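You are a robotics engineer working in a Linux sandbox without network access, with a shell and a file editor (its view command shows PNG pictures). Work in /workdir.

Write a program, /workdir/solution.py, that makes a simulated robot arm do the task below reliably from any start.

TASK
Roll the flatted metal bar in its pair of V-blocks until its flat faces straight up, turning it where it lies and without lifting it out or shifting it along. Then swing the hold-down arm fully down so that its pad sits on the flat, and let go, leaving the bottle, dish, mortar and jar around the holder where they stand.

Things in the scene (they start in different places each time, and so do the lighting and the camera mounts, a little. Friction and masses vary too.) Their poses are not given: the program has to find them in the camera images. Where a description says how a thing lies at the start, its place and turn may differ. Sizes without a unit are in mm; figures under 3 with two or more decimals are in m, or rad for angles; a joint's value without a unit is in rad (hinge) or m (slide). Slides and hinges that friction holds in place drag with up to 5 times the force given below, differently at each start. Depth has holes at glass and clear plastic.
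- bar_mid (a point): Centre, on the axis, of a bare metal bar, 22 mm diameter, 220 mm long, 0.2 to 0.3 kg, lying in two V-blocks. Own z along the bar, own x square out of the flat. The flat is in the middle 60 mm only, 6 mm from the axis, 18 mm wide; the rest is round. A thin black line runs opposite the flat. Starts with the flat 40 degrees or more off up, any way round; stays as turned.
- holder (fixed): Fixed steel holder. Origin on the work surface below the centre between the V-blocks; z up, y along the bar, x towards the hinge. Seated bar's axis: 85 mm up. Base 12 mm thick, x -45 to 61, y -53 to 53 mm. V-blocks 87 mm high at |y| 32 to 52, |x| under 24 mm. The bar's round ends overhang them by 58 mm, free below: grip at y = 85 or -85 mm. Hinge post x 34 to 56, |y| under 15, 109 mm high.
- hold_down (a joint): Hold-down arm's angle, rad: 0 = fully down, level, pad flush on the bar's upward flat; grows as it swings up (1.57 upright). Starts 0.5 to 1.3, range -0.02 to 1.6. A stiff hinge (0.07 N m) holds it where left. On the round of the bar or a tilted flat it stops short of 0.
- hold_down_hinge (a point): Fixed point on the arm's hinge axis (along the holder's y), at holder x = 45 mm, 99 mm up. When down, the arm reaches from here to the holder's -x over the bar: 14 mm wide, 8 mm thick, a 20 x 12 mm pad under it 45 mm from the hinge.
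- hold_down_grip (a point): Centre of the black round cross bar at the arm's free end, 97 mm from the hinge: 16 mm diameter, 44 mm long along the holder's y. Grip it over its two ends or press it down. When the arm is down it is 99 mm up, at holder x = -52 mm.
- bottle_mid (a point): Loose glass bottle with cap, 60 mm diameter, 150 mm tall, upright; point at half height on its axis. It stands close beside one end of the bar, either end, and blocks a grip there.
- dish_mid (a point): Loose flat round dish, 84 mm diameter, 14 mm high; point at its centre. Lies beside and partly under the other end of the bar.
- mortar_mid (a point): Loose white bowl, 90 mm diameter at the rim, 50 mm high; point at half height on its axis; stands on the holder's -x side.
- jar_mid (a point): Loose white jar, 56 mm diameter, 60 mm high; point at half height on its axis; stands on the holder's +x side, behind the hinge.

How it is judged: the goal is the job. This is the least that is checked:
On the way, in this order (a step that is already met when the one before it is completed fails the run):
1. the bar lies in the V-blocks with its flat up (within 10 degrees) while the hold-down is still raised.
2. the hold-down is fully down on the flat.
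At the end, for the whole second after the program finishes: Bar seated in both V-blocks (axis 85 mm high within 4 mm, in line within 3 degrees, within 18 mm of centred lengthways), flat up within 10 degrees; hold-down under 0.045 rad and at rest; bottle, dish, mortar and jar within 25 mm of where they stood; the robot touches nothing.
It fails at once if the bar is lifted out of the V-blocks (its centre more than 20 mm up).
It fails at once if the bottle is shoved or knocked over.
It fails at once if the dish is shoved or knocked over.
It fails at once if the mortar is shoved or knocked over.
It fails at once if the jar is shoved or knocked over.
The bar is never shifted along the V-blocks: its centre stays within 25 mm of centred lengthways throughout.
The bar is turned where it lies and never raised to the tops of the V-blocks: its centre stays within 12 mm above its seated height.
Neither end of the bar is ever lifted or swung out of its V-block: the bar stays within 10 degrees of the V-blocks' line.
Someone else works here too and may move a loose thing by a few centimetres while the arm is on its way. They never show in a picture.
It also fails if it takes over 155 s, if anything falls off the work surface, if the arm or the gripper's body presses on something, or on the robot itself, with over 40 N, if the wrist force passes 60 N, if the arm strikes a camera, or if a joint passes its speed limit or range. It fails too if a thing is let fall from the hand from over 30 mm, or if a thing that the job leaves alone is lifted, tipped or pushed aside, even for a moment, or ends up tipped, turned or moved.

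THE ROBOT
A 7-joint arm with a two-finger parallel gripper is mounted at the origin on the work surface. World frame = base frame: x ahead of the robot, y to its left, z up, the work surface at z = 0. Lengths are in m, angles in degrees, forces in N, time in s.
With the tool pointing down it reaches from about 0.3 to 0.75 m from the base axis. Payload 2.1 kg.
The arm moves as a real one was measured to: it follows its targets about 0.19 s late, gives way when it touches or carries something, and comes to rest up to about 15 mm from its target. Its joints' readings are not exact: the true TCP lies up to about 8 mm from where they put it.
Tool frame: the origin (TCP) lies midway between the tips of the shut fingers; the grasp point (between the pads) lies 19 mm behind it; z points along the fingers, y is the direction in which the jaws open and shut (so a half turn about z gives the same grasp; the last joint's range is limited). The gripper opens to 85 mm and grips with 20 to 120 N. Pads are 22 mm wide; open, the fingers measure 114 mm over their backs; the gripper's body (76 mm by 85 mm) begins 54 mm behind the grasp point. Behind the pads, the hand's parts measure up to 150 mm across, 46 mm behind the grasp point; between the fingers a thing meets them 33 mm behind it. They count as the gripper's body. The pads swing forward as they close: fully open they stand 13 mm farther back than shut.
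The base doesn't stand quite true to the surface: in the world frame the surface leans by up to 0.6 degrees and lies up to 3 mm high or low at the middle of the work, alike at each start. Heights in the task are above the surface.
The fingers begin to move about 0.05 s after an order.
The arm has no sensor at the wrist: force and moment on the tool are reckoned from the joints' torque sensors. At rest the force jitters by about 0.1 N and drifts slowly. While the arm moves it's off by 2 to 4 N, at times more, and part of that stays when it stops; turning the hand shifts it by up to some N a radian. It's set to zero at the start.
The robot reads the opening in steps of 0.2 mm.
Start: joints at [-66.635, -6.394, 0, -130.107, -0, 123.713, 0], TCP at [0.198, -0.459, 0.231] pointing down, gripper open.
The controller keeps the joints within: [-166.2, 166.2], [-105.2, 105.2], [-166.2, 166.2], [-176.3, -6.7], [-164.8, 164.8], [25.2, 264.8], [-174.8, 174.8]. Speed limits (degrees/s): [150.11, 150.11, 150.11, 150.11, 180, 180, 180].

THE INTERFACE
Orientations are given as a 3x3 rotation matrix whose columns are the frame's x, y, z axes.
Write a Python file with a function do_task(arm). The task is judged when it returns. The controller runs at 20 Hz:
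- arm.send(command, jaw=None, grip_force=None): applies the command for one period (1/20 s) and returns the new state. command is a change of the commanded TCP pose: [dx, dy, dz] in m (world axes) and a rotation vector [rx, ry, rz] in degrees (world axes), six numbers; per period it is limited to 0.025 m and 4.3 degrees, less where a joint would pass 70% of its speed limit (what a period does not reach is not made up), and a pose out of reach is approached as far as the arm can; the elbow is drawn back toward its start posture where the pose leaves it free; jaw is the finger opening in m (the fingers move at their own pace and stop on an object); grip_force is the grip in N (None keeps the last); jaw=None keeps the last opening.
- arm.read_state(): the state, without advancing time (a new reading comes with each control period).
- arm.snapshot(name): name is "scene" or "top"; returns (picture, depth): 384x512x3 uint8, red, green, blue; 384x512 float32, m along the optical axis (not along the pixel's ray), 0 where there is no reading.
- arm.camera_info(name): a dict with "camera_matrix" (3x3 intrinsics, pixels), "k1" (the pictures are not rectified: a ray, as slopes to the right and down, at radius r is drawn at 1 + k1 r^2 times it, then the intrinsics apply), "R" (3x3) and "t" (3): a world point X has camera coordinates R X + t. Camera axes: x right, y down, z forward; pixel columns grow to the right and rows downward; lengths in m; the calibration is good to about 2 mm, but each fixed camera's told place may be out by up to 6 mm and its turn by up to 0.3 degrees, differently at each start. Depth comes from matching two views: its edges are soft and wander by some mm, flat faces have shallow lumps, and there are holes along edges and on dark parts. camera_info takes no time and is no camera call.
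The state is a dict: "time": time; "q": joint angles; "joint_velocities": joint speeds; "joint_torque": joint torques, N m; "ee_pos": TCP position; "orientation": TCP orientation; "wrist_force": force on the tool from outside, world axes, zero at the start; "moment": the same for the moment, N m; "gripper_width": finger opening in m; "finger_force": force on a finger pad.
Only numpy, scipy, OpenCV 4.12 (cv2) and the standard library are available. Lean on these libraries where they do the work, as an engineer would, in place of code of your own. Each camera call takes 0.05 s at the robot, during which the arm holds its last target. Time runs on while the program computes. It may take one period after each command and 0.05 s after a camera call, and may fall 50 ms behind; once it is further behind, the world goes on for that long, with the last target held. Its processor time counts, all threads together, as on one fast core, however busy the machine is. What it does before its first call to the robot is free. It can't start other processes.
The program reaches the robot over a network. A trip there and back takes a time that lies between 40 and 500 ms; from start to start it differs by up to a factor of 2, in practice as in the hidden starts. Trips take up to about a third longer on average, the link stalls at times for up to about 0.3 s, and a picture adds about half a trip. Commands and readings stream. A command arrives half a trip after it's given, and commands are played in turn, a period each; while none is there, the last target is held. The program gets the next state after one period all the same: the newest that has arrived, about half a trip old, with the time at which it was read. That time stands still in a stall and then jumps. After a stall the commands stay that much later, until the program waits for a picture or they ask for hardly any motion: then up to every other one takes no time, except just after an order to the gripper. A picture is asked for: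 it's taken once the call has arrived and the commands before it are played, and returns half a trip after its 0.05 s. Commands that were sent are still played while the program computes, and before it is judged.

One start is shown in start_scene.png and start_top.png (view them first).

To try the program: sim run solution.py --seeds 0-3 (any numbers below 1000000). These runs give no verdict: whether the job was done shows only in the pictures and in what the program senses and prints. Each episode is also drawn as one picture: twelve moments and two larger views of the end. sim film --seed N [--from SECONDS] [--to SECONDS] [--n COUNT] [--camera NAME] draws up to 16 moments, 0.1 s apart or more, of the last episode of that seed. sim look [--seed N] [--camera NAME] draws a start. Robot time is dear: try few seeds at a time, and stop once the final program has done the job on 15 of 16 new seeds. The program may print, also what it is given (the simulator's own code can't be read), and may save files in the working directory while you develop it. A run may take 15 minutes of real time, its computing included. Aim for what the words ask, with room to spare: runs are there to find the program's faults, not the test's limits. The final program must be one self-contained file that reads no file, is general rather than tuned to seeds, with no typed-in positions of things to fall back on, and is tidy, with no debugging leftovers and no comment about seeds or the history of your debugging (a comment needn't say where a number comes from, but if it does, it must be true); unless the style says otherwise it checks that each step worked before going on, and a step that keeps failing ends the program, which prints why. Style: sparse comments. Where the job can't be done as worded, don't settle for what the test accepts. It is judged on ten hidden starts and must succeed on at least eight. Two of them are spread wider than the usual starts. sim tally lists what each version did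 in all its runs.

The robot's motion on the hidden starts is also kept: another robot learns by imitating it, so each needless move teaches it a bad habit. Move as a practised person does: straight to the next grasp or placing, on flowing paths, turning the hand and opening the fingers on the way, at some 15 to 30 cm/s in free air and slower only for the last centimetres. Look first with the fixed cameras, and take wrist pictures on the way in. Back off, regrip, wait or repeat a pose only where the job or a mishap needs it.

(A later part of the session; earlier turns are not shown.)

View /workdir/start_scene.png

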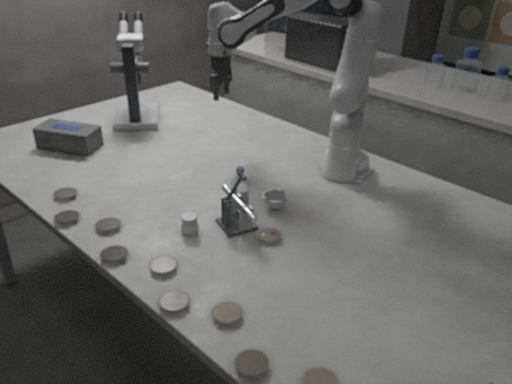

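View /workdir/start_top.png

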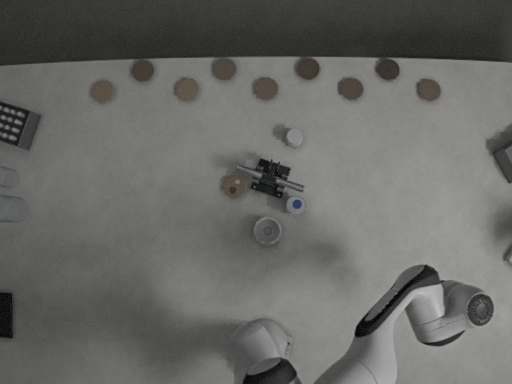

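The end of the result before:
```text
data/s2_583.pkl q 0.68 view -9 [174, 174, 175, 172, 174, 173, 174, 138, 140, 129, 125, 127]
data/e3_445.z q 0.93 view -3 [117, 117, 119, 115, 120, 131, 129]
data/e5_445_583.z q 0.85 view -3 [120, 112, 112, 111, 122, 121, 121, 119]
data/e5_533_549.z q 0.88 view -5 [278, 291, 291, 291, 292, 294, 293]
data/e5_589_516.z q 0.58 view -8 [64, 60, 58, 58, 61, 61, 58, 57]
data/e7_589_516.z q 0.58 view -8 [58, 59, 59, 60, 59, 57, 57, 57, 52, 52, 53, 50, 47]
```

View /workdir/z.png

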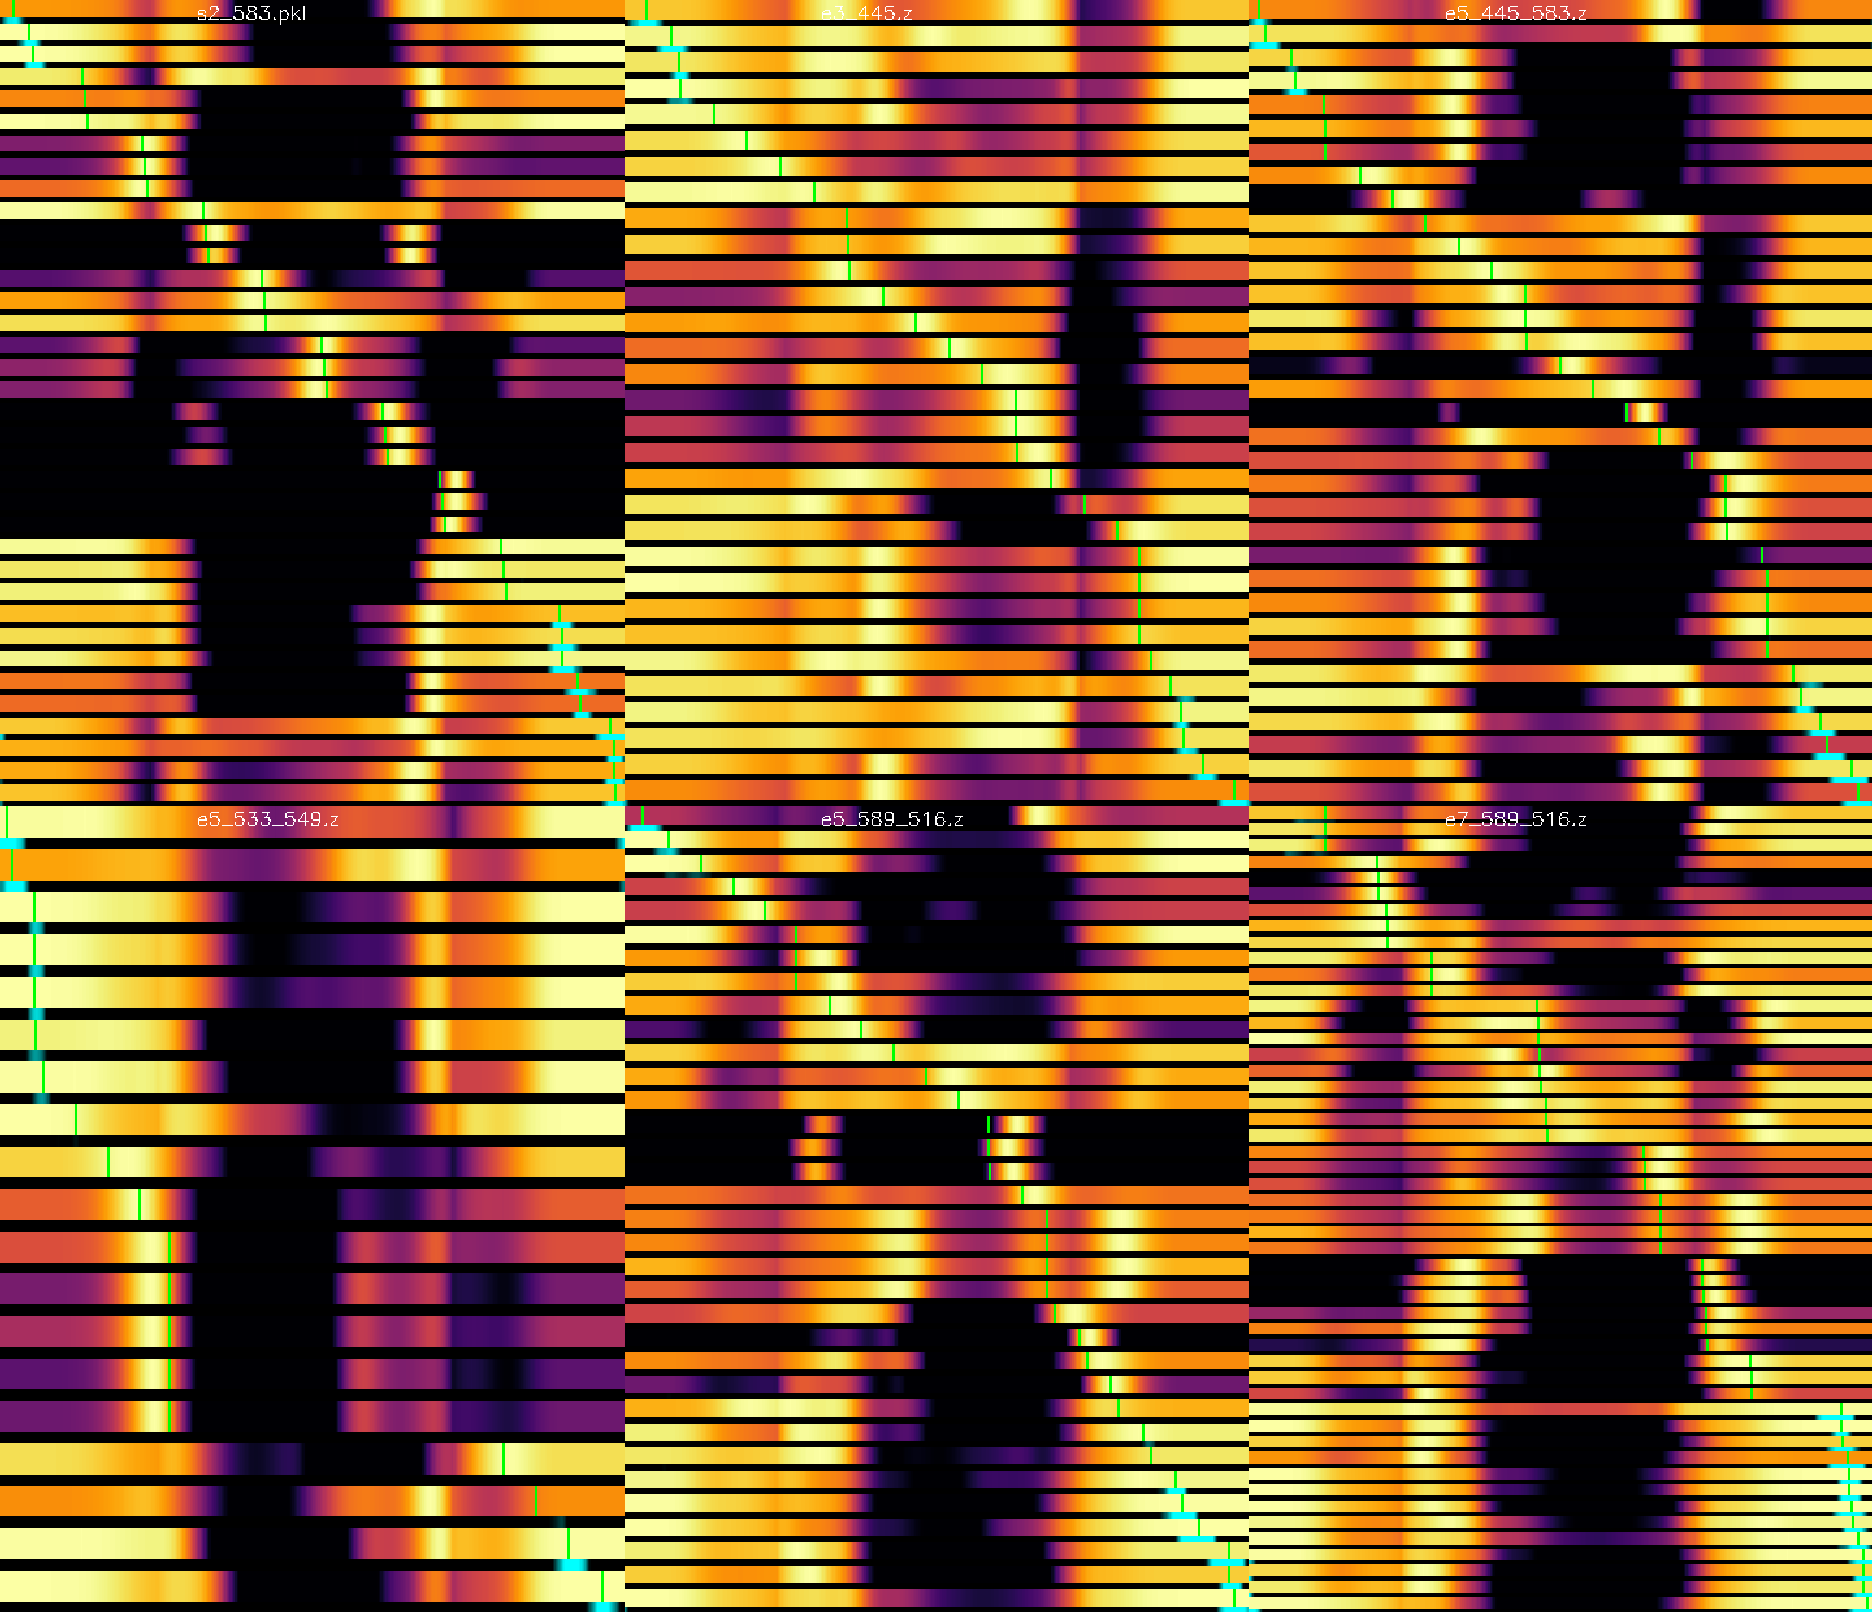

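```bash
cd /workdir && cat -n solution.py | sed -n 1,420p
```

```bash
cd /workdir && cat -n solution.py | sed -n 420,900p; cat hx.py; cat cyc.py; cat common.py; cat ev.py; ls; ls data
```

View /workdir/start_scene.png

View /workdir/start_top.png

```text
     1	"""Roll a flatted bar flat-up in its V-blocks, then press the hold-down onto the flat.
     2	
     3	Angles about the bar are in degrees from straight up, positive towards the hinge.
     4	"""
     5	import cv2
     6	import numpy as np
     7	from scipy import ndimage, optimize, spatial, special
     8	from scipy.spatial.transform import Rotation
     9	
    10	UP = np.array([0.0, 0.0, 1.0])
    11	PERIOD = 0.05
    12	
    13	BAR_Z, BAR_RADIUS, FLAT_HALF_ARC = 0.085, 0.011, np.degrees(np.arccos(6 / 11))
    14	BLOCK_Y, GRIP_Y = 0.042, 0.087
    15	HINGE, LEVER = np.array([0.045, 0.0, 0.099]), 0.097
    16	
    17	LINE_RADIUS = 0.0113
    18	ANGLES = np.arange(-180.0, 180.0)
    19	NOISE=0.05
    20	
    21	TIP_AHEAD = 0.019
    22	MAX_TILT = 55
    23	JAW_WIDE, JAW_LOOSE, GRIP_FORCE = 0.06, 0.05, 40
    24	SEATING = 0.004
    25	ROLL_SPEED, JOINT_SPEED = 42, 75
    26	
    27	
    28	class Failure(Exception):
    29	    pass
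    30	
    31	
    32	def turn(vector):
    33	    return Rotation.from_rotvec(vector).as_matrix()
    34	
    35	
    36	def turn_between(a, b):
    37	    return Rotation.from_matrix(b @ a.T).as_rotvec()
    38	
    39	
    40	def wrap(angle):
    41	    return (angle + 180) % 360 - 180
    42	
    43	
    44	def radial(angle):
    45	    return np.array([np.sin(np.radians(angle)), 0.0, np.cos(np.radians(angle))])
    46	
    47	
    48	# ---------------------------------------------------------------- the arm
    49	
    50	# Modified DH rows (a, d, sin alpha); the last reaches to the TCP.
    51	LINKS = [(0, 0.333, 0), (0, 0, -1), (0, 0.316, 1), (0.0825, 0, 1), (-0.0825, 0.384, -1), (0, 0, 1),
    52	         (0.088, 0.2807, 1)]
    53	FLANGE_TO_TCP = 0.174
    54	Q_LOW = np.radians([-160, -99, -160, -170, -158, 32, -168])
    55	Q_HIGH = np.radians([160, 99, 160, -42, 158, 258, 168])
    56	Q_REST = np.radians([-66.635, -6.394, 0, -130.107, 0, 123.713, 0])
    57	
    58	# Model of the arm's controller, matched to logged free-air motion.
    59	ELBOW_PULL = 0.033 * np.array([0, 1, 1, 1, 1, 1, 0])
    60	JOINT_STIFFNESS, TOOL_STIFFNESS = np.diag([40, 30, 50, 25, 35, 25, 10]), np.repeat([400, 15], 3)
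    61	JOINT_DAMPING, TOOL_DAMPING = np.diag([3, 6.7, 7, 5.7, 3.4, 2.1, 1.1]), np.repeat([37, 2], 3)
    62	JOINT_FRICTION = np.array([0.83, 1.13, 0.35, 0.87, 0.9, 0.65, 0.4])
    63	SAG_FORCE = 1.6
    64	
    65	
    66	def kinematics(q):
    67	    """Link origins, tool orientation and Jacobian."""
    68	    pose, frames = np.eye(4), []
    69	    for (a, d, sa), c, s in zip(LINKS, np.cos(q), np.sin(q)):
    70	        ca = 1 - abs(sa)
    71	        pose = pose @ [[c, -s, 0, a], [s * ca, c * ca, -sa, -sa * d], [s * sa, c * sa, ca, ca * d], [0, 0, 0, 1]]
    72	        frames.append(pose)
    73	    axes, places = np.array(frames)[:, :3, 2:].transpose(2, 0, 1)
    74	    return places, pose[:3, :3], np.hstack([np.cross(axes, places[-1] - places), axes]).T
    75	
    76	
    77	def follow(q, point, R):
    78	    """One period of the controller's inverse kinematics, for a grasp point."""
    79	    places, now, J = kinematics(q)
    80	    miss = np.r_[point + TIP_AHEAD * R[:, 2] - places[-1], turn_between(now, R)]
    81	    pull = ELBOW_PULL * (Q_REST - q)
    82	    return q + pull + J.T @ np.linalg.solve(J @ J.T + 1e-5 * np.eye(6), miss - J @ pull)
    83	
    84	
    85	def comfortable(q):
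    86	    wrist = kinematics(q)[0][5]
    87	    return (q > Q_LOW).all() and (q < Q_HIGH).all() and np.hypot(*wrist[:2]) > 0.27 and wrist[2] > 0.16
    88	
    89	
    90	def lead(q, speed):
    91	    """How far the target must run ahead for the soft arm to stay on its path."""
    92	    _, R, J = kinematics(q)
    93	    flange = J.copy()
    94	    flange[:3] += np.cross(FLANGE_TO_TCP * R[:, 2], J[3:].T).T
    95	    stiffness = flange.T * TOOL_STIFFNESS @ flange + JOINT_STIFFNESS
    96	    damping = flange.T * TOOL_DAMPING @ flange + JOINT_DAMPING
    97	    drag = damping @ speed + JOINT_FRICTION * np.tanh(speed / 0.02) + SAG_FORCE * J[2]
    98	    return J @ np.linalg.solve(stiffness, drag)
    99	
   100	
   101	def ease(u, ramp=0.28):
   102	    if u > 0.5:
   103	        return 1 - ease(1 - u, ramp)
   104	    if u < ramp:
   105	        return (u - ramp / np.pi * np.sin(np.pi * u / ramp)) / 2 / (1 - ramp)
   106	    return (u - ramp / 2) / (1 - ramp)
   107	
   108	
   109	def bezier(*points):
   110	    n = len(points) - 1
   111	    return lambda u: special.comb(n, range(n + 1)) * u ** np.arange(n + 1) * (1 - u) ** np.arange(n, -1, -1) @ points
   112	
   113	
   114	def rehearse(q, path, count=40):
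   115	    """Poses along path(0..1) and the joint angles that the arm would take there."""
   116	    poses, joints = [path(u) for u in np.linspace(0, 1, count + 1)], []
   117	    for pose in poses:
   118	        q = follow(q, *pose)
   119	        joints.append(q)
   120	    return poses, np.array(joints)
   121	
   122	
   123	class Robot:
   124	    """Moves the grasp point, in the world as the top camera sees it."""
   125	
   126	    def __init__(self, arm):
   127	        self.arm, self.state = arm, arm.read_state()
   128	        self.sent = self.state["ee_pos"], self.state["orientation"]
   129	        self.q = np.radians(self.state["q"])
   130	        self.offset = np.zeros(3)
   131	        self.point, self.R = self.where(), self.state["orientation"]
   132	
   133	    def where(self):
   134	        return self.state["ee_pos"] - TIP_AHEAD * self.state["orientation"][:, 2] + self.offset
   135	
   136	    def correct(self, change):
   137	        self.offset, self.point = self.offset + change, self.point + change
   138	
   139	    def step(self, jaw=None):
   140	        q = follow(self.q, self.point - self.offset, self.R)
   141	        ahead, self.q = lead(q, (q - self.q) / PERIOD), q
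   142	        shift = self.point - self.offset + TIP_AHEAD * self.R[:, 2] + ahead[:3] - self.sent[0]
   143	        spin = turn_between(self.sent[1], turn(ahead[3:]) @ self.R)
   144	        shift *= 0.024 / max(0.024, np.linalg.norm(shift))
   145	        spin *= 0.073 / max(0.073, np.linalg.norm(spin))
   146	        self.sent = self.sent[0] + shift, turn(spin) @ self.sent[1]
   147	        self.state = self.arm.send(np.r_[shift, np.degrees(spin)], jaw, None if jaw is None else GRIP_FORCE)
   148	
   149	    def play(self, poses, jaw=None):
   150	        for self.point, self.R in poses:
   151	            self.step(jaw)
   152	            jaw = None
   153	            if np.linalg.norm(self.state["wrist_force"]) > 35:
   154	                raise Failure("the hand is pressing on something")
   155	
   156	    def move(self, path, speed, spin=60, jaw=None):
   157	        """Runs along path(0..1) within speed (m/s; several values are spread along it) and spin (degrees/s)."""
   158	        poses, joints = rehearse(self.q, path)
   159	        us = np.linspace(0, 1, len(poses))
   160	        speeds = np.interp(us[1:], np.linspace(0, 1, np.size(speed)), np.atleast_1d(speed))
   161	        costs = np.max([np.linalg.norm(np.diff([p for p, _ in poses], axis=0), axis=1) / speeds,
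   162	                        [np.linalg.norm(turn_between(a[1], b[1])) / np.radians(spin) for a, b in zip(poses, poses[1:])],
   163	                        np.degrees(abs(np.diff(joints, axis=0)).max(1)) / JOINT_SPEED], axis=0)
   164	        clock = np.r_[0, np.cumsum(ndimage.gaussian_filter1d(costs, 1.5) + 1e-9)]
   165	        count = int(np.ceil(max(clock[-1] / 0.72, 0.3) / PERIOD))
   166	        self.play((path(np.interp(ease(i / count) * clock[-1], clock, us)) for i in range(1, count + 1)), jaw)
   167	
   168	    def shift(self, change):
   169	        start, R = self.point, self.R
   170	        self.play((start + ease(u) * change, R) for u in np.arange(1, 7) / 6)
   171	
   172	    def hold(self, seconds, jaw=None):
   173	        self.play([(self.point, self.R)] * round(seconds / PERIOD), jaw)
   174	
   175	    def look(self):
   176	        self.hold(0.15)
   177	        view = self.arm.snapshot("top")
   178	        self.state = self.arm.read_state()
   179	        return view
   180	
   181	
   182	# ---------------------------------------------------------------- finding things
   183	
   184	class Camera:
   185	    def __init__(self, info):
   186	        self.K, self.k1 = np.array(info["camera_matrix"]), info["k1"]
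   187	        self.R, self.t = np.array(info["R"]), np.array(info["t"])
   188	        self.origin = -self.R.T @ self.t
   189	        pixels = np.mgrid[:384, :512][::-1].reshape(2, -1).T.astype(float)
   190	        slopes = cv2.undistortPoints(pixels[:, None], self.K, np.array([self.k1, 0, 0, 0]))
   191	        self.rays = np.dstack([slopes.reshape(384, 512, 2), np.ones((384, 512))]) @ self.R
   192	
   193	    def cloud(self, depth):
   194	        return self.origin + self.rays * depth[..., None]
   195	
   196	    def project(self, points):
   197	        p = points @ self.R.T + self.t
   198	        s = p[..., :2] / p[..., 2:]
   199	        return s * (1 + self.k1 * (s * s).sum(-1, keepdims=True)) * self.K.diagonal()[:2] + self.K[:2, 2]
   200	
   201	    def sample(self, image, points):
   202	        uv = self.project(points).astype(np.float32)
   203	        return cv2.remap(image, uv[..., 0], uv[..., 1], cv2.INTER_CUBIC)
   204	
   205	
   206	def sharpened(picture):
   207	    grey = picture.mean(2, dtype=np.float32)
   208	    sharp = grey.copy()
   209	    for _ in range(3):
   210	        sharp += grey - cv2.GaussianBlur(sharp, (5, 5), 0.55)
   211	    return sharp
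   212	
   213	
   214	def find_bar(points):
   215	    """Centre and direction of the 220 mm run among the points at the bar's height."""
   216	    def support(pair):
   217	        a, b = pair
   218	        across = np.array([a[1] - b[1], b[0] - a[0]]) / np.linalg.norm(b - a)
   219	        return ((abs((points - a) @ across) < BAR_RADIUS) & (np.linalg.norm(points - (a + b) / 2, axis=1) < 0.13)).sum()
   220	
   221	    if len(points) < 150:
   222	        raise Failure("no bar in sight")
   223	    pairs = points[np.random.default_rng(0).integers(len(points), size=(1200, 2))]
   224	    pairs = pairs[abs(np.linalg.norm(pairs[:, 1] - pairs[:, 0], axis=1) - 0.18) < 0.04]
   225	    if not len(pairs):
   226	        raise Failure("no bar in sight")
   227	    a, b = max(pairs, key=support)
   228	    centre, along = (a + b) / 2, (b - a) / np.linalg.norm(b - a)
   229	    for _ in range(4):
   230	        s, t = (points - centre) @ along, (points - centre) @ [along[1], -along[0]]
   231	        near = (abs(t) < 0.018) & (abs(s) < 0.15)
   232	        middle = np.percentile(s[near], [1, 99]).mean()
   233	        centre = centre + middle * along
   234	        ends = points[near & (abs(s - middle) > 0.06)]
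   235	        along = np.linalg.svd(ends - ends.mean(0), full_matrices=False)[2][0]
   236	        centre = ends.mean(0) + along * ((centre - ends.mean(0)) @ along)
   237	    return centre, along
   238	
   239	
   240	class Holder:
   241	    """The holder's frame, the hold-down's angle and the bar's free end (+1 or -1)."""
   242	
   243	    def __init__(self, camera, picture, depth):
   244	        self.camera = camera
   245	        cloud, grey = camera.cloud(depth), sharpened(picture)
   246	        area = (depth > 0) & (abs(cloud[..., 0] - 0.53) < 0.3) & (abs(cloud[..., 1]) < 0.45)
   247	        table = cloud[area & (abs(cloud[..., 2]) < 0.018)][::5]
   248	        plane = np.linalg.lstsq(np.c_[table[:, :2], np.ones(len(table))], table[:, 2], rcond=None)[0]
   249	        height = cloud[..., 2] - cloud[..., :2] @ plane[:2] - plane[2]
   250	        labels = ndimage.label(area & (height > 0.075) & (height < 0.105))[0]
   251	        centre, along = find_bar(cloud[(labels > 0) & (np.bincount(labels.ravel())[labels] > 25)][:, :2])
   252	        self.bar_centre = self.origin = np.r_[centre, centre @ plane[:2] + plane[2]]
   253	        self.frame = turn([plane[1], -plane[0], 0]) @ [[along[1], along[0], 0], [-along[0], along[1], 0], [0, 0, 1]]
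   254	
   255	        # The dark base reaches farther out on the hinge's side.
   256	        ledge = np.array([[[0.054, side * y, 0.012] for y in np.arange(0.025, 0.047, 0.003)] for side in (1, -1)])
   257	        ahead, behind = (np.median(camera.sample(grey, self.world(ledge * [side, 1, 1]))) for side in (1, -1))
   258	        if behind < ahead:
   259	            self.frame = self.frame * [-1, -1, 1]
   260	        for _ in range(3):
   261	            self.fit_base(grey)
   262	
   263	        self.lever = self.lever_angle(depth, 0.125)
   264	        local, colour = self.local(cloud), picture.astype(float)
   265	        tall = area & (abs(local[..., 2] - 0.145) < 0.025) & (abs(abs(local[..., 1]) - 0.12) < 0.07)
   266	        tall &= abs(local[..., 0]) < 0.13
   267	        cap = tall & (colour[..., 2] > 1.25 * colour[..., 0] + 5)
   268	        cap = cap if cap.sum() > 8 else tall
   269	        if cap.sum() < 8 or self.lever is None:
   270	            raise Failure("the bottle or the hold-down is not in sight")
   271	        self.bottle = np.median(local[cap], axis=0)
   272	        self.end = -np.sign(self.bottle[1])
   273	
   274	    def world(self, points):
   275	        return self.origin + np.asarray(points) @ self.frame.T
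   276	
   277	    def local(self, points):
   278	        return (points - self.origin) @ self.frame
   279	
   280	    def on_lever(self, angle, reach, above=0.0):
   281	        return HINGE + reach * radial(np.degrees(angle) - 90) + above * radial(np.degrees(angle))
   282	
   283	    def obstacles(self):
   284	        """Balls (x, y, z, radius) around the bar, the hold-down and the bottle, which may yet be moved."""
   285	        return np.array([[0, y, BAR_Z, BAR_RADIUS] for y in np.linspace(-0.11, 0.11, 12)]
   286	                        + [[*self.on_lever(self.lever, r), 0.025] for r in (0, 0.03, 0.06, LEVER)]
   287	                        + [[*self.bottle[:2], z, 0.055] for z in (0.06, 0.11)])
   288	
   289	    def fit_base(self, grey):
   290	        """Moves the frame onto the base plate's edges."""
   291	        runs = [(0, x, y) for x in (-0.045, 0.061) for y in (-0.044, -0.030, 0.030, 0.044)]
   292	        runs += [(0, -0.045, y) for y in (-0.015, 0, 0.015)]
   293	        runs += [(1, y, x) for y in (-0.053, 0.053) for x in (-0.035, 0.036, 0.050)]
   294	        across, along = np.linspace(-0.007, 0.007, 57), np.linspace(-0.007, 0.007, 15)
   295	        rows, misses = [], []
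   296	        for axis, edge, place in runs:
   297	            out, side = np.eye(3)[axis] * np.sign(edge), np.eye(3)[1 - axis]
   298	            p = out * abs(edge) + side * place
   299	            p[2] = 0 if (self.local(self.camera.origin) - p) @ out > 0 else 0.012
   300	            patch = self.camera.sample(grey, self.world(p + along[:, None, None] * side + across[:, None] * out))
   301	            rise = ndimage.gaussian_filter1d(patch.mean(0), 3, order=1)
   302	            weight = np.maximum(rise - rise.max() / 2, 0) + 1e-9
   303	            trust = np.sqrt(np.clip(rise.max() / 3, 0, 1))
   304	            rows.append(trust * np.array([out[0], out[1], np.cross(p, out)[2], 1]))
   305	            misses.append(trust * (weight @ across) / weight.sum())
   306	        x, y, yaw, _ = optimize.least_squares(lambda v: np.array(rows) @ v - misses, np.zeros(4),
   307	                                              loss="cauchy", f_scale=0.0006).x
   308	        self.origin, self.frame = self.world([x, y, 0]), self.frame @ turn(yaw * UP)
   309	
   310	    def lever_angle(self, depth, above):
   311	        x, y, z = (self.local(self.camera.cloud(depth)[depth > 0]) - HINGE).T
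   312	        knob = (abs(y) < 0.022) & (abs(np.hypot(x, z) - 0.095) < 0.02) & (z > above - HINGE[2]) & (x < 0.01)
   313	        return np.median(np.arctan2(z[knob], -x[knob])) if knob.sum() > 8 else None
   314	
   315	
   316	def hand_points(width):
   317	    """Points on the fingers and the front of the hand, in the tool frame."""
   318	    half = 500 * width
   319	    back = 57.2 - np.sqrt(57.5 ** 2 - (half - 5.6) ** 2)
   320	    inner, outer = (half + 7.6, -44.5 - back), (half + 25.6, -51 - back)
   321	    links = [((half + 3.7, -back), (half + 3.7, -40 - back), 7.5, 22), ((half + 8, -20 - back), inner, 8, 18),
   322	             (inner, outer, 12, 24), ((13.2, -101.6), inner, 10, 38), (outer, (61.6, -107.6), 11, 16),
   323	             ((0, -88), (0, -125), 76, 60)]
   324	    points = []
   325	    for a, b, thick, wide in links:
   326	        length = np.linalg.norm(np.subtract(b, a))
   327	        u = np.subtract(b, a) / length
   328	        spans = (0, length), (-thick / 2, thick / 2), (-wide / 2, wide / 2)
   329	        s, t, x = np.meshgrid(*(np.linspace(lo, hi, int((hi - lo) / 1.5) + 2) for lo, hi in spans))
   330	        shell = (s == 0) | (s == s.max()) | (abs(t) == t.max()) | (abs(x) == x.max())
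   331	        s, t, x = s[shell], t[shell], x[shell]
   332	        points.append(np.c_[x, a[0] + s * u[0] + t * u[1], a[1] + s * u[1] - t * u[0]] / 1000)
   333	    points = np.vstack(points)
   334	    return np.vstack([points, points * [1, -1, 1]])
   335	
   336	
   337	def hand_offset(camera, picture, empty, state, rise):
   338	    """Where the black fingers are seen, less where the joints put them; None if they are not seen."""
   339	    zoom, half, margin = 3, 40, 27
   340	    local = hand_points(state["gripper_width"])
   341	    corner = np.round(camera.project(state["ee_pos"])).astype(int) - half
   342	    window = np.s_[corner[1]:corner[1] + 2 * half, corner[0]:corner[0] + 2 * half]
   343	    uv = camera.project(state["ee_pos"] + local @ state["orientation"].T) - corner
   344	    uv = np.clip(np.round((uv + 0.5) * zoom - 0.5).astype(int), 0, 2 * half * zoom - 1)
   345	
   346	    def outline(part):
   347	        mask = np.zeros((2 * half * zoom,) * 2, np.uint8)
   348	        mask[uv[part, 1], uv[part, 0]] = 1
   349	        return cv2.morphologyEx(mask, cv2.MORPH_CLOSE, np.ones((3, 3)))
   350	
   351	    fingers, rest = outline(local[:, 2] > -0.06), outline(local[:, 2] <= -0.06)
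   352	    outside = cv2.dilate(fingers, np.ones((13, 13))) & (1 - fingers) & (1 - cv2.dilate(rest, np.ones((9, 9))))
   353	    inside = fingers & cv2.dilate(outside, np.ones((11, 11)))
   354	    template = (inside.astype(np.float32) - outside)[margin:-margin, margin:-margin]
   355	
   356	    grey, before = picture[window].mean(2), empty[window].mean(2)
   357	    level = np.median(before)
   358	    dark = np.clip((0.42 - grey / level) / 0.15, -1, 1)
   359	    dark[(before < 0.5 * level) & (dark > 0)] = 0
   360	    dark = cv2.resize(dark.astype(np.float32), None, fx=zoom, fy=zoom)
   361	    _, match, _, peak = cv2.minMaxLoc(cv2.matchTemplate(dark, template, cv2.TM_CCORR) / abs(template).sum())
   362	    if match < 0.35:
   363	        return None
   364	    ray = state["ee_pos"] - camera.origin
   365	    offset = camera.R[:2].T @ (np.array(peak) - margin) / zoom * (camera.R[2] @ ray) / camera.K[0, 0]
   366	    return offset + ray * (rise - offset[2]) / ray[2]
   367	
   368	
   369	# ---------------------------------------------------------------- reading the bar's roll
   370	
   371	class Gauge:
   372	    """Log-likelihood of each angle of the flat in a top picture.
   373	
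   374	    s runs along the bar, t across it as the camera sees it.
   375	    """
   376	
   377	    S, T = np.arange(-52, 53) * 0.001, np.arange(-64, 65) * 0.00025
   378	
   379	    def __init__(self, holder):
   380	        self.holder, self.camera = holder, holder.camera
   381	        eye, rays = holder.local(self.camera.origin) - BAR_Z * UP, self.camera.rays @ holder.frame
   382	        self.eye, self.view = eye, np.degrees(np.arctan2(eye[0], eye[2]))
   383	        level = np.hypot(rays[..., 0], rays[..., 2])
   384	        s = eye[1] - rays[..., 1] * (eye[0] * rays[..., 0] + eye[2] * rays[..., 2]) / level ** 2
   385	        t = (eye[2] * rays[..., 0] - eye[0] * rays[..., 2]) / level
   386	        self.pixels = (abs(t) < 0.016) & (abs(s) < 0.1) & (abs(s) > 0.033)
   387	        self.s, self.t = s[self.pixels], t[self.pixels]
   388	
   389	        # The raised hold-down hides part of the flat.
   390	        self.clear = np.ones((len(self.S), len(self.T)), bool)
   391	        parts = [(r, 0.004, 0.007) for r in np.arange(0.02, LEVER, 0.004)] + [(LEVER, 0.008, 0.022), (0.045, 0.012, 0.01)]
   392	        for reach, thick, wide in parts:
   393	            p = holder.on_lever(holder.lever, reach) - BAR_Z * UP
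   394	            scale = eye[2] / (eye[2] - p[2])
   395	            x, y, _ = eye + scale * (p - eye)
   396	            self.clear &= (abs(self.S - y) > scale * wide + 0.003)[:, None] | (abs(self.T - x) > scale * thick + 0.004)
   397	        self.slid = holder.local(holder.bar_centre)[1]
   398	        self.halves = [self.clear & (abs(self.S - self.slid - side * 0.0135) < 0.0125)[:, None] for side in (1, -1)]
   399	
   400	    def strip(self, grey, shift=0.0, slope=0.0):
   401	        t = (self.T + shift + slope * self.S[:, None])[..., None]
   402	        return self.camera.sample(grey, self.holder.world(
   403	            t * radial(self.view + 90) + self.S[:, None, None] * [0, 1, 0] + BAR_Z * UP))
   404	
   405	    def axis(self, grey, held):
   406	        """Sideways shift and slope of the bar, from its edges against the dark V-blocks."""
   407	        strip, shifts, found = self.strip(grey), np.linspace(-0.004, 0.004, 81), []
   408	        for side in (1, -1):
   409	            profile = strip[abs(self.S - side * BLOCK_Y) < 0.0085].mean(0)
   410	            rise = ndimage.gaussian_filter1d(profile, 3, order=1)
   411	            edges = sum(np.clip(-way * np.interp(shifts + way * 0.0107, self.T, rise), 0.01, None) for way in (1, -1))
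   412	            found.append(shifts[np.argmax(np.log(edges) - (shifts / (0.005 if held else 0.0012)) ** 2)])
   413	        return np.mean(found), (found[0] - found[1]) / (2 * BLOCK_Y) * held
   414	
   415	    def line(self, grey, shift, slope, held, shown):
   416	        """The black line makes pixels darker than both their neighbours across the bar."""
   417	        beside = np.minimum(np.roll(grey, 1, 0), np.roll(grey, -1, 0))[self.pixels]
   418	        dips = np.clip(1 - grey[self.pixels] / np.maximum(beside, 1), -0.1, 0.5)
   419	        use = shown[self.pixels] & (self.s * self.holder.end < (0.058 if held else 1))
   420	        off = wrap(ANGLES + 180 - self.view)
```

```text
   420	        off = wrap(ANGLES + 180 - self.view)
   421	        near = abs(off) < 58
   422	        places, strength = LINE_RADIUS * np.sin(np.radians(off[near])), []
   423	        for extra in np.linspace(-1, 1, 9) * (0.016 if held else 0.008):
   424	            t = self.t[use] - shift - (slope + extra) * self.s[use]
   425	            weights = np.exp(-0.5 * ((t - places[:, None]) / 0.0005) ** 2)
   426	            strength.append(weights @ dips[use] / (weights.sum(1) + 1) - 0.5 * abs(extra))
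   427	        clutter = np.interp(abs(places), [0.0055, 0.0075], [0.08, 0.19])
   428	        worst = np.interp(abs(places), [0.0065, 0.0085], [-3, 0])
   429	        score = np.zeros(len(ANGLES))
   430	        score[near] = np.maximum(45 * (np.max(strength, axis=0) - clutter), worst)
   431	        return score
   432	
   433	    def flat(self, grey, shift, slope):
   434	        """Fits the middle's profile as the round part's with an evenly lit band cut into it."""
   435	        strip, score = self.strip(grey, shift, slope), np.zeros(len(ANGLES))
   436	        off = wrap(ANGLES - self.view)[:, None]
   437	        ends = BAR_RADIUS * np.sin(np.radians(np.clip(off + [-FLAT_HALF_ARC, FLAT_HALF_ARC], -90, 90)))
   438	        hidden = abs(off) > 90 + FLAT_HALF_ARC
   439	        for side, half in zip((1, -1), self.halves):
   440	            count = half.sum(0)
   441	            middle = (strip * half).sum(0) / np.maximum(count, 1)
   442	            round_ = strip[abs(self.S - side * 0.043) < 0.008].mean(0)
   443	            level = round_[abs(self.T) < 0.009].mean()
   444	            middle, round_ = middle / level, round_ / level
   445	
   446	            def beyond(t):
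   447	                return special.ndtr((self.T - t) / 0.0013)
   448	
   449	            band = np.where(hidden, 0, beyond(ends[:, :1]) - beyond(ends[:, 1:]))
   450	            left, right = 1 - beyond(-BAR_RADIUS), beyond(BAR_RADIUS)
   451	            rest = np.clip(1 - band - left - right, 0, 1)
   452	            basis = np.stack(np.broadcast_arrays(rest * (round_ - 1), rest, band, left, right), axis=-1)
   453	            ground = np.median(middle[(abs(self.T) > 0.013) & (count > 1)]) if (count[abs(self.T) > 0.013] > 1).any() else 0.5
   454	            tone = np.interp(abs(off), [30, 60, 85], [1.0, 0.8, ground])
   455	            guess = np.hstack(np.broadcast_arrays(0.9, 0.95, tone, ground, ground))
   456	            doubt = np.hstack(np.broadcast_arrays(0.35, 0.12, np.interp(abs(off), [30, 85], [0.35, 0.12]), 0.15, 0.15))
   457	            weight = np.minimum(count, 10) / 10 * (abs(self.T) < 0.0145) / 10 / NOISE ** 2
   458	            miss = middle - np.einsum("atk,ak->at", basis, guess)
   459	            basis = basis * doubt[:, None]
   460	            pull = np.einsum("atk,t,at->ak", basis, weight, miss)
   461	            normal = (basis.transpose(0, 2, 1) * weight) @ basis + np.eye(5)
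   462	            cost = miss ** 2 @ weight - (pull * np.linalg.solve(normal, pull[..., None])[..., 0]).sum(1)
   463	            cost *= 1 / max(1, cost.min() / 10)
   464	            score -= (cost + np.linalg.slogdet(normal)[1]) / 2
   465	        return score - score.max()
   466	
   467	    def read(self, picture, depth, held):
   468	        grey = sharpened(picture)
   469	        shown = ~ndimage.binary_dilation((depth > 0) & (self.camera.cloud(depth)[..., 2] > 0.22), iterations=2)
   470	        shift, slope = self.axis(grey, held)
   471	        return self.line(grey, shift, slope, held, shown), self.flat(grey, shift, slope)
   472	
   473	
   474	# ---------------------------------------------------------------- gripping and rolling
   475	
   476	class Grip:
   477	    """Hand poses on the bar's free end. Leaning out over that end leaves the bar in view."""
   478	
   479	    def __init__(self, holder, robot):
   480	        self.holder = holder
   481	        slid = np.clip(holder.local(holder.bar_centre)[1] * holder.end, -0.002, 0.006)
   482	        self.centre = holder.world([0, holder.end * (GRIP_Y + slid), BAR_Z])
   483	        options = []
   484	        for self.slope in (50, 62, 74):
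   485	            self.low, self.high = self.tilt_range(robot)
   486	            options.append((min(self.high - self.low, 95), -self.slope, self.low, self.high))
   487	            if self.high - self.low >= 95:
   488	                break
   489	        span, slope, self.low, self.high = max(options)
   490	        self.slope = -slope
   491	        if span < 40:
   492	            raise Failure("the bar is out of reach")
   493	
   494	    def pose(self, tilt, back=0.0, slope=None):
   495	        slope, end = np.radians(slope or self.slope), self.holder.end
   496	        y, z = np.array([end, 0, 0]), -np.array([0, end * np.cos(slope), np.sin(slope)])
   497	        R = self.holder.frame @ turn([0, np.radians(tilt), 0]) @ np.c_[np.cross(y, z), y, z]
   498	        return self.centre - back * R[:, 2], R
   499	
   500	    def tilt_of(self, R):
   501	        x, _, z = self.holder.end * R[:, 1] @ self.holder.frame
   502	        return np.degrees(np.arctan2(-z, x))
   503	
   504	    def jaw_axis(self, tilt):
   505	        return self.holder.frame @ radial(tilt + 90)
   506	
   507	    def flight(self, robot, tilt, back, lift):
   508	        """Path from the start to beside the bar, arching by lift."""
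   509	        start, R0 = robot.point, robot.R
   510	        goal, R1 = self.pose(tilt, back)
   511	        yaw = (turn_between(R0, self.pose(0, slope=90)[1])[2] + 1.8) % (2 * np.pi) - 1.8
   512	        lean = R1.T @ turn_between(turn(yaw * UP) @ R0, R1)
   513	        early, late = (np.r_[start[:2] + part * (goal - start)[:2], start[2] + rise * lift]
   514	                       for part, rise in ((0.3, 0.3), (0.85, 1)))
   515	        curve = bezier(start, early, late, goal + (0.08 + lift / 3) * self.holder.frame @ radial(tilt / 2), goal)
   516	        return lambda u: (curve(u), turn(yaw * (1 - (1 - u) ** 1.3) * UP) @ R0 @ turn(lean * u * u))
   517	
   518	    def tilt_range(self, robot):
   519	        """The run of tilts that the arm can take with room in its joints."""
   520	        for middle in (0, 30, -30):
   521	            q = rehearse(robot.q, self.flight(robot, middle, 0, 0.05), 25)[1][-1]
   522	            if comfortable(q):
   523	                break
   524	        else:
   525	            return 0, 0
   526	        limits = []
   527	        for way in (-1, 1):
   528	            tilt, now = middle, follow(q, *self.pose(middle))
   529	            while way * tilt < MAX_TILT:
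   530	                last, pose = now, self.pose(tilt + 5 * way)
   531	                now = follow(follow(follow(now, *pose), *pose), *pose)
   532	                if not comfortable(now) or abs(now - last).max() > np.radians(13):
   533	                    break
   534	                tilt += 5 * way
   535	            limits.append(tilt)
   536	        return limits
   537	
   538	    def way_in(self, robot, tilt, back):
   539	        """The lowest clear flight, and the tilt nearest the wanted one at which it can end."""
   540	        hand = hand_points(JAW_WIDE)[::40] + [0, 0, TIP_AHEAD]
   541	        balls = self.holder.obstacles()
   542	        for first in sorted(np.r_[tilt, self.low:self.high:8], key=lambda t: abs(t - tilt)):
   543	            for lift in (0, 0.07, 0.14, 0.21, 0.28):
   544	                path = self.flight(robot, first, back, lift)
   545	                poses, joints = rehearse(robot.q, path)
   546	                points = np.vstack([self.holder.local(p + hand @ R.T) for p, R in poses
   547	                                    if np.linalg.norm(p - poses[-1][0]) > 0.08])
   548	                if (spatial.distance.cdist(points, balls[:, :3]) - balls[:, 3]).min() > 0.04:
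   549	                    break
   550	            else:
   551	                continue
   552	            if all(map(comfortable, joints[20::2])) and abs(np.diff(joints, axis=0)).max() < np.radians(10):
   553	                return path, first
   554	        raise Failure("found no clear way to the bar")
   555	
   556	
   557	class Job:
   558	    def __init__(self, arm):
   559	        self.robot, self.camera = Robot(arm), Camera(arm.camera_info("top"))
   560	        self.empty, depth = arm.snapshot("top")
   561	        self.holder = Holder(self.camera, self.empty, depth)
   562	        self.grip = Grip(self.holder, self.robot)
   563	        self.tilt, self.seats = 0.0, []
   564	
   565	    def reach_in(self, tilt):
   566	        robot, grip, back = self.robot, self.grip, 0.035
   567	        path, first = grip.way_in(robot, tilt, back)
   568	        robot.move(path, [0.3, 0.3, 0.3, 0.3, 0.12], 65, JAW_WIDE)
   569	        for _ in range(3):
   570	            offset = hand_offset(self.camera, robot.look()[0], self.empty, robot.state, self.holder.origin[2])
   571	            if offset is not None:
   572	                break
   573	        else:
   574	            raise Failure("the fingers are not in sight")
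   575	        robot.correct(offset)
   576	        aside, goal = robot.point - grip.pose(first, back)[0], self.aim(tilt) - grip.centre
   577	
   578	        def path(u):
   579	            point, R = grip.pose(first + u * (tilt - first), back * (1 - u))
   580	            return point + aside * (1 - u) ** 2 + goal * u, R
   581	
   582	        robot.move(path, 0.07, ROLL_SPEED, JAW_LOOSE)
   583	        self.tilt = tilt
   584	
   585	    def aim(self, tilt):
   586	        # A shade high, so that the lower pad touches first: that disturbs the bar least.
   587	        axis = self.grip.jaw_axis(tilt)
   588	        return self.grip.centre + 0.0008 * axis * axis[2]
   589	
   590	    def swing(self, tilt, point):
   591	        robot, start, origin = self.robot, self.tilt, self.robot.point
   592	        robot.move(lambda u: (origin + u * (point - origin), self.grip.pose(start + u * (tilt - start))[1]),
   593	                   0.05, ROLL_SPEED)
   594	        self.tilt = tilt
   595	
   596	    def take(self):
   597	        """Centres the jaws, since an off-centre grip rolls the bar, then closes and seats it."""
   598	        robot, axis = self.robot, self.grip.jaw_axis(self.tilt)
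   599	        slack = np.interp(abs(self.tilt), [10, 40], [0.0012, 0.002])
   600	        for _ in range(3):
   601	            robot.look()
   602	            miss = (self.aim(self.tilt) - robot.where()) @ axis
   603	            if abs(miss) < slack:
   604	                break
   605	            if abs(miss) > 0.015:
   606	                raise Failure("the hand does not get to the bar")
   607	            robot.shift(miss * axis)
   608	        robot.hold(0.4, jaw=0)
   609	        robot.shift(self.grip.centre - SEATING * UP - robot.point)
   610	        view = robot.look()
   611	        if abs(robot.state["gripper_width"] - 2 * BAR_RADIUS) > 0.004:
   612	            raise Failure("the fingers missed the bar")
   613	        self.note_seat()
   614	        return view
   615	
   616	    def note_seat(self):
   617	        axis = self.grip.jaw_axis(self.grip.tilt_of(self.robot.state["orientation"]))
   618	        self.seats.append(np.r_[axis, (self.robot.where() - self.grip.centre) @ axis])
   619	
   620	    def release(self):
   621	        """Lets go, and learns where the bar's axis is from where the held bar kept the hand."""
   622	        self.robot.hold(0.25, jaw=JAW_LOOSE)
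   623	        seats, doubt = np.array(self.seats), np.diag([1.5, 1.5, 4.0]) ** 2
   624	        axes, misses = seats[:, :3], seats[:, 3]
   625	        self.robot.correct(-doubt @ axes.T @ np.linalg.solve(axes @ doubt @ axes.T + np.eye(len(seats)), misses))
   626	        self.seats = []
   627	
   628	    def roll(self, angle):
   629	        self.swing(self.tilt + angle, self.robot.point)

# ---- harness
import pickle, zlib, inspect
LOG=[];PICS=[];EXTRA={}
def _tag():
    f=inspect.currentframe(); n=[]
    while f:
        n.append(f.f_code.co_name); f=f.f_back
    return next((x for x in n if x in('reach_in','take','release','roll','swing','press','clamp')),'main')
class Spy:
    def __init__(s,arm): s.a=arm; s.robot=None
    def read_state(s): return s.a.read_state()
    def camera_info(s,n): return s.a.camera_info(n)
    def send(s,c,j=None,f=None):
        st=s.a.send(c,j,f); r=ROB[0]
        LOG.append(dict(st,p=r.sent[0],R=r.sent[1],ref=r.point,Rref=r.R,c=st['ee_pos']-.019*st['orientation'][:,2]+r.offset,trim=r.offset,tag=_tag(),jaw=j,qm=r.q)); return st
    def snapshot(s,n):
        v=s.a.snapshot(n); st=s.a.read_state(); r=ROB[0]
        PICS.append(dict(cam=n,im=v[0],dep=v[1].astype(np.float16) if PICS else v[1],tag=_tag() if PICS else 'start',st=st,k=len(LOG),ref=r.point,c=st['ee_pos']-.019*st['orientation'][:,2]+r.offset)); return v
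ROB=[]; _ri=Robot.__init__
def _init(s,a): ROB.append(s); _ri(s,a)
Robot.__init__=_init
HOL=[]; _hi=Holder.__init__
def _hinit(s,*a): HOL.append(s); _hi(s,*a)
Holder.__init__=_hinit
def save(arm,pre):
    h=HOL[0]; name='%s_%03d_%03d'%(pre,round(h.origin[0]*1e3),round(h.origin[1]*1e3+500)); print(name)
    open('/workdir/data/%s.z'%name,'wb').write(zlib.compress(pickle.dumps(dict(EXTRA,log=LOG,pics=PICS,o=h.origin,F=h.frame,end=h.end,q=h.lever,top_info=arm.camera_info('top'))),1))
def do_task(arm):
    try:
        J=Job(Spy(arm)); g=J.grip; print(g.slope,g.low,g.high,J.holder.end,J.holder.lever); lo,hi=g.low,min(g.high,HI)
        J.reach_in(lo); J.take(); J.roll(FIRST); J.robot.look(); J.note_seat(); J.release(); J.robot.look()
        for r0,d in [(lo,90)]*4+[(hi,-90)]*4+[(lo,60)]*6:
            J.swing(r0,J.aim(r0)); J.take(); J.roll(d); J.robot.look(); J.note_seat(); J.release()
            if J.robot.state['time']>143: break
        J.robot.look()
    finally: save(arm,'e7')
import numpy as np, cv2, pickle, glob
def load(i): return pickle.load(open(sorted(glob.glob('/workdir/data/g*.pkl'))[i],'rb'))
def proj(info,P):
    c=np.asarray(P)@info['R'].T+info['t']; x=c[...,:2]/c[...,2:]
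    x=x*(1+info['k1']*(x**2).sum(-1,keepdims=True)); K=info['camera_matrix']
    return x*[K[0,0],K[1,1]]+K[:2,2]
def rays(info):
    K=info['camera_matrix']; v,u=np.mgrid[:384,:512]
    d=np.stack([(u-K[0,2])/K[0,0],(v-K[1,2])/K[1,1]],-1); x=d.copy()
    for _ in range(12): x=d/(1+info['k1']*(x**2).sum(-1,keepdims=True))
    return np.dstack([x,np.ones((384,512))])
def cloud(info,dep): return (rays(info)*dep[...,None]-info['t'])@info['R']
def barcoords(info,c3,a3):
    """per pixel: along-bar s, signed miss distance t (+ toward holder +x), view angle"""
    o=-info['R'].T@info['t']; r=rays(info)@info['R']; w=np.cross(a3,r); w/=np.linalg.norm(w,axis=-1,keepdims=True)
    t=-((o-c3)*w).sum(-1); rp=r-(r@a3)[...,None]*a3; lam=((c3-o)*rp).sum(-1)/(rp*rp).sum(-1)
    return (o-c3)@a3+lam*(r@a3),t
def scatter(x,y,c,xr,yr,size=(460,300),label=''):
    im=np.full((size[1],size[0],3),255,np.uint8)
    for g in np.arange(np.ceil(xr[0]/5)*5,xr[1],5): u=int((g-xr[0])/(xr[1]-xr[0])*size[0]); cv2.line(im,(u,0),(u,size[1]),(220,220,220) if g else (150,150,150))
    for a,b,k in zip(x,y,c): cv2.circle(im,(int((a-xr[0])/(xr[1]-xr[0])*size[0]),int(size[1]-(b-yr[0])/(yr[1]-yr[0])*size[1])),1,k,-1)
    cv2.putText(im,label,(5,15),0,.5,(0,0,0)); cv2.rectangle(im,(0,0),(size[0]-1,size[1]-1),(0,0,0)); return im
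def tile(T,n):
    T=T+[np.zeros_like(T[0])]*(-len(T)%n); return np.vstack([np.hstack(T[i:i+n]) for i in range(0,len(T),n)])
def sharpen(c,sg=.55,lam=.003):
    c=np.pad(c,8,mode='reflect'); k=cv2.getGaussianKernel(7,sg)[:,0]
    h=lambda n:k[3]+2*sum(k[3+j]*np.cos(2*np.pi*np.fft.fftfreq(n)*j) for j in (1,2,3))
    H=h(c.shape[0])[:,None]*h(c.shape[1])[None]
    return np.fft.ifft2(np.fft.fft2(c)*H*(1+lam)/(H*H+lam)).real[8:-8,8:-8]
def align(s,t,I):
    """brute-force offset and slope making the profile a function of t"""
    best=[]
    segs=[(abs(t)<.017)&(s>a)&(s<b) for a,b in ((.06,.104),(-.104,-.06),(.034,.05),(-.05,-.034))]
    for sl in np.arange(-.04,.04,.001):
        tt=t-sl*s; m=(abs(tt)<.010)&(abs(s)>.034)&(abs(s)<.104); o=np.argsort(tt[m]); 
        best.append((np.abs(np.diff(I[m][o])).mean(),sl))
    return min(best)[1]
def curves(x,ys,xr,yr,size=(480,300),label='',marks=()):
    im=scatter([],[],[],xr,yr,size,label); X=lambda a:(a-xr[0])/(xr[1]-xr[0])*size[0]
    for y,c in zip(ys,[(255,0,0),(0,0,255),(0,160,0),(0,200,200),(0,0,0),(200,0,200)]):
        k=np.isfinite(y); cv2.polylines(im,[np.c_[X(x[k]),size[1]-(y[k]-yr[0])/(yr[1]-yr[0])*size[1]].astype(np.int32)],False,c,1,cv2.LINE_AA)
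    for m in marks: cv2.line(im,(int(X(m)),size[1]-60),(int(X(m)),size[1]),(255,0,255),2)
    return im
import zlib
def rd(f): return pickle.loads(zlib.decompress(open(f,'rb').read()))
import sys,glob,pickle,time,importlib
from common import rd,load,curves,tile
from solution import *
import solution
def roll_of(R,F,end):
    y=F.T@R[:,1]*end; return np.degrees(np.arctan2(-y[2],y[0]))
def runs(files):
    for f in files:
        if isinstance(f,int):
            g=load(f); d=dict(top_info=g['top_info'],pics=[dict(cam='top',im=g['top'][0][0],dep=g['top'][0][1],st=g['state'])])
        else: d=rd(f) if f.endswith('z') else pickle.load(open(f,'rb'))
        cam=Camera(d['top_info']); P=[p for p in d['pics'] if p['cam']=='top']; h=Holder(cam,P[0]['im'],P[0]['dep']); G=Gauge(h); tot=0; prev=None; out=[]; ph=False
        for p in P:
            r=roll_of(p['st']['orientation'],h.frame,h.end); held=p['st']['gripper_width']<.025 and p['st']['gripper_width']>.015
            if held and ph and abs(r-prev)<125 and p['tag'] not in('held','take'): tot+=(r-prev)*1.02
            prev=r; ph=held; dep=p['dep'].astype(np.float32) if p['dep'] is not None else np.zeros((384,512),np.float32)
            out.append((tot,held,*G.read(p['im'],dep,held)[:2],p))
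        yield f,h,G,out
if __name__=='__main__':
    T=[]
    for f,h,G,out in runs(list(range(12))):
        _,_,l,fl,p=out[0]; T.append(curves(ANGLES/10,[l,fl],(-18,18),(-25,15),(480,240),'%s q%.2f slid%.0f line %d flat %d'%(f,h.lever,G.slid*1e3,ANGLES[l.argmax()],ANGLES[fl.argmax()])))
        g=sharpened(p['im']); st=G.strip(g,*G.axis(g,False)); im=cv2.cvtColor(np.clip(st*170/np.median(g),0,255).astype(np.uint8),cv2.COLOR_GRAY2BGR); m=(G.halves[0]|G.halves[1]).astype(np.uint8); e=(m-cv2.erode(m,np.ones((3,3))))>0; im[e,2]=160
        T[-1]=np.vstack([T[-1],cv2.resize(im.transpose(1,0,2)[::-1],(480,150))])
    cv2.imwrite('z.png',tile(T,4))
C.npy
common.py
cyc.py
data
ds.py
dyn.py
dyn2.py
dyn3.py
est.py
ev.py
ev2.py
exp.py
exp4_body.py
exp_body.py
grab.py
he.py
hx.py
id.py
id_body.py
k2.py
k3.py
kin.py
l1.py
ln.py
mot.py
per.py
pics
poses.npy
salv.py
scene.png
solution.py
start_scene.png
start_top.png
sweep.py
t1.py
t10.py
t11.py
t12.py
t2.py
t3.py
t4.py
t5.py
t6.py
t7.py
t8.py
t9.py
top.png
tp.py
v.py
v2.py
v3.py
v4.py
v5.py
v6.py
v7.py
z.png
e1_583.pkl
e2_583.pkl
e3_445.z
e3_532.z
e4_583.z
e5_445_583.z
e5_533_549.z
e5_589_516.z
e6_445_583.z
e6_589_516.z
e7_589_516.z
g00_15076.pkl
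g01_30044.pkl
g02_37086.pkl
g03_43704.pkl
g04_49840.pkl
g05_56660.pkl
g06_63808.pkl
g07_70992.pkl
g08_78302.pkl
g09_85007.pkl
g10_92412.pkl
g11_99046.pkl
id.z
s2_583.pkl
```

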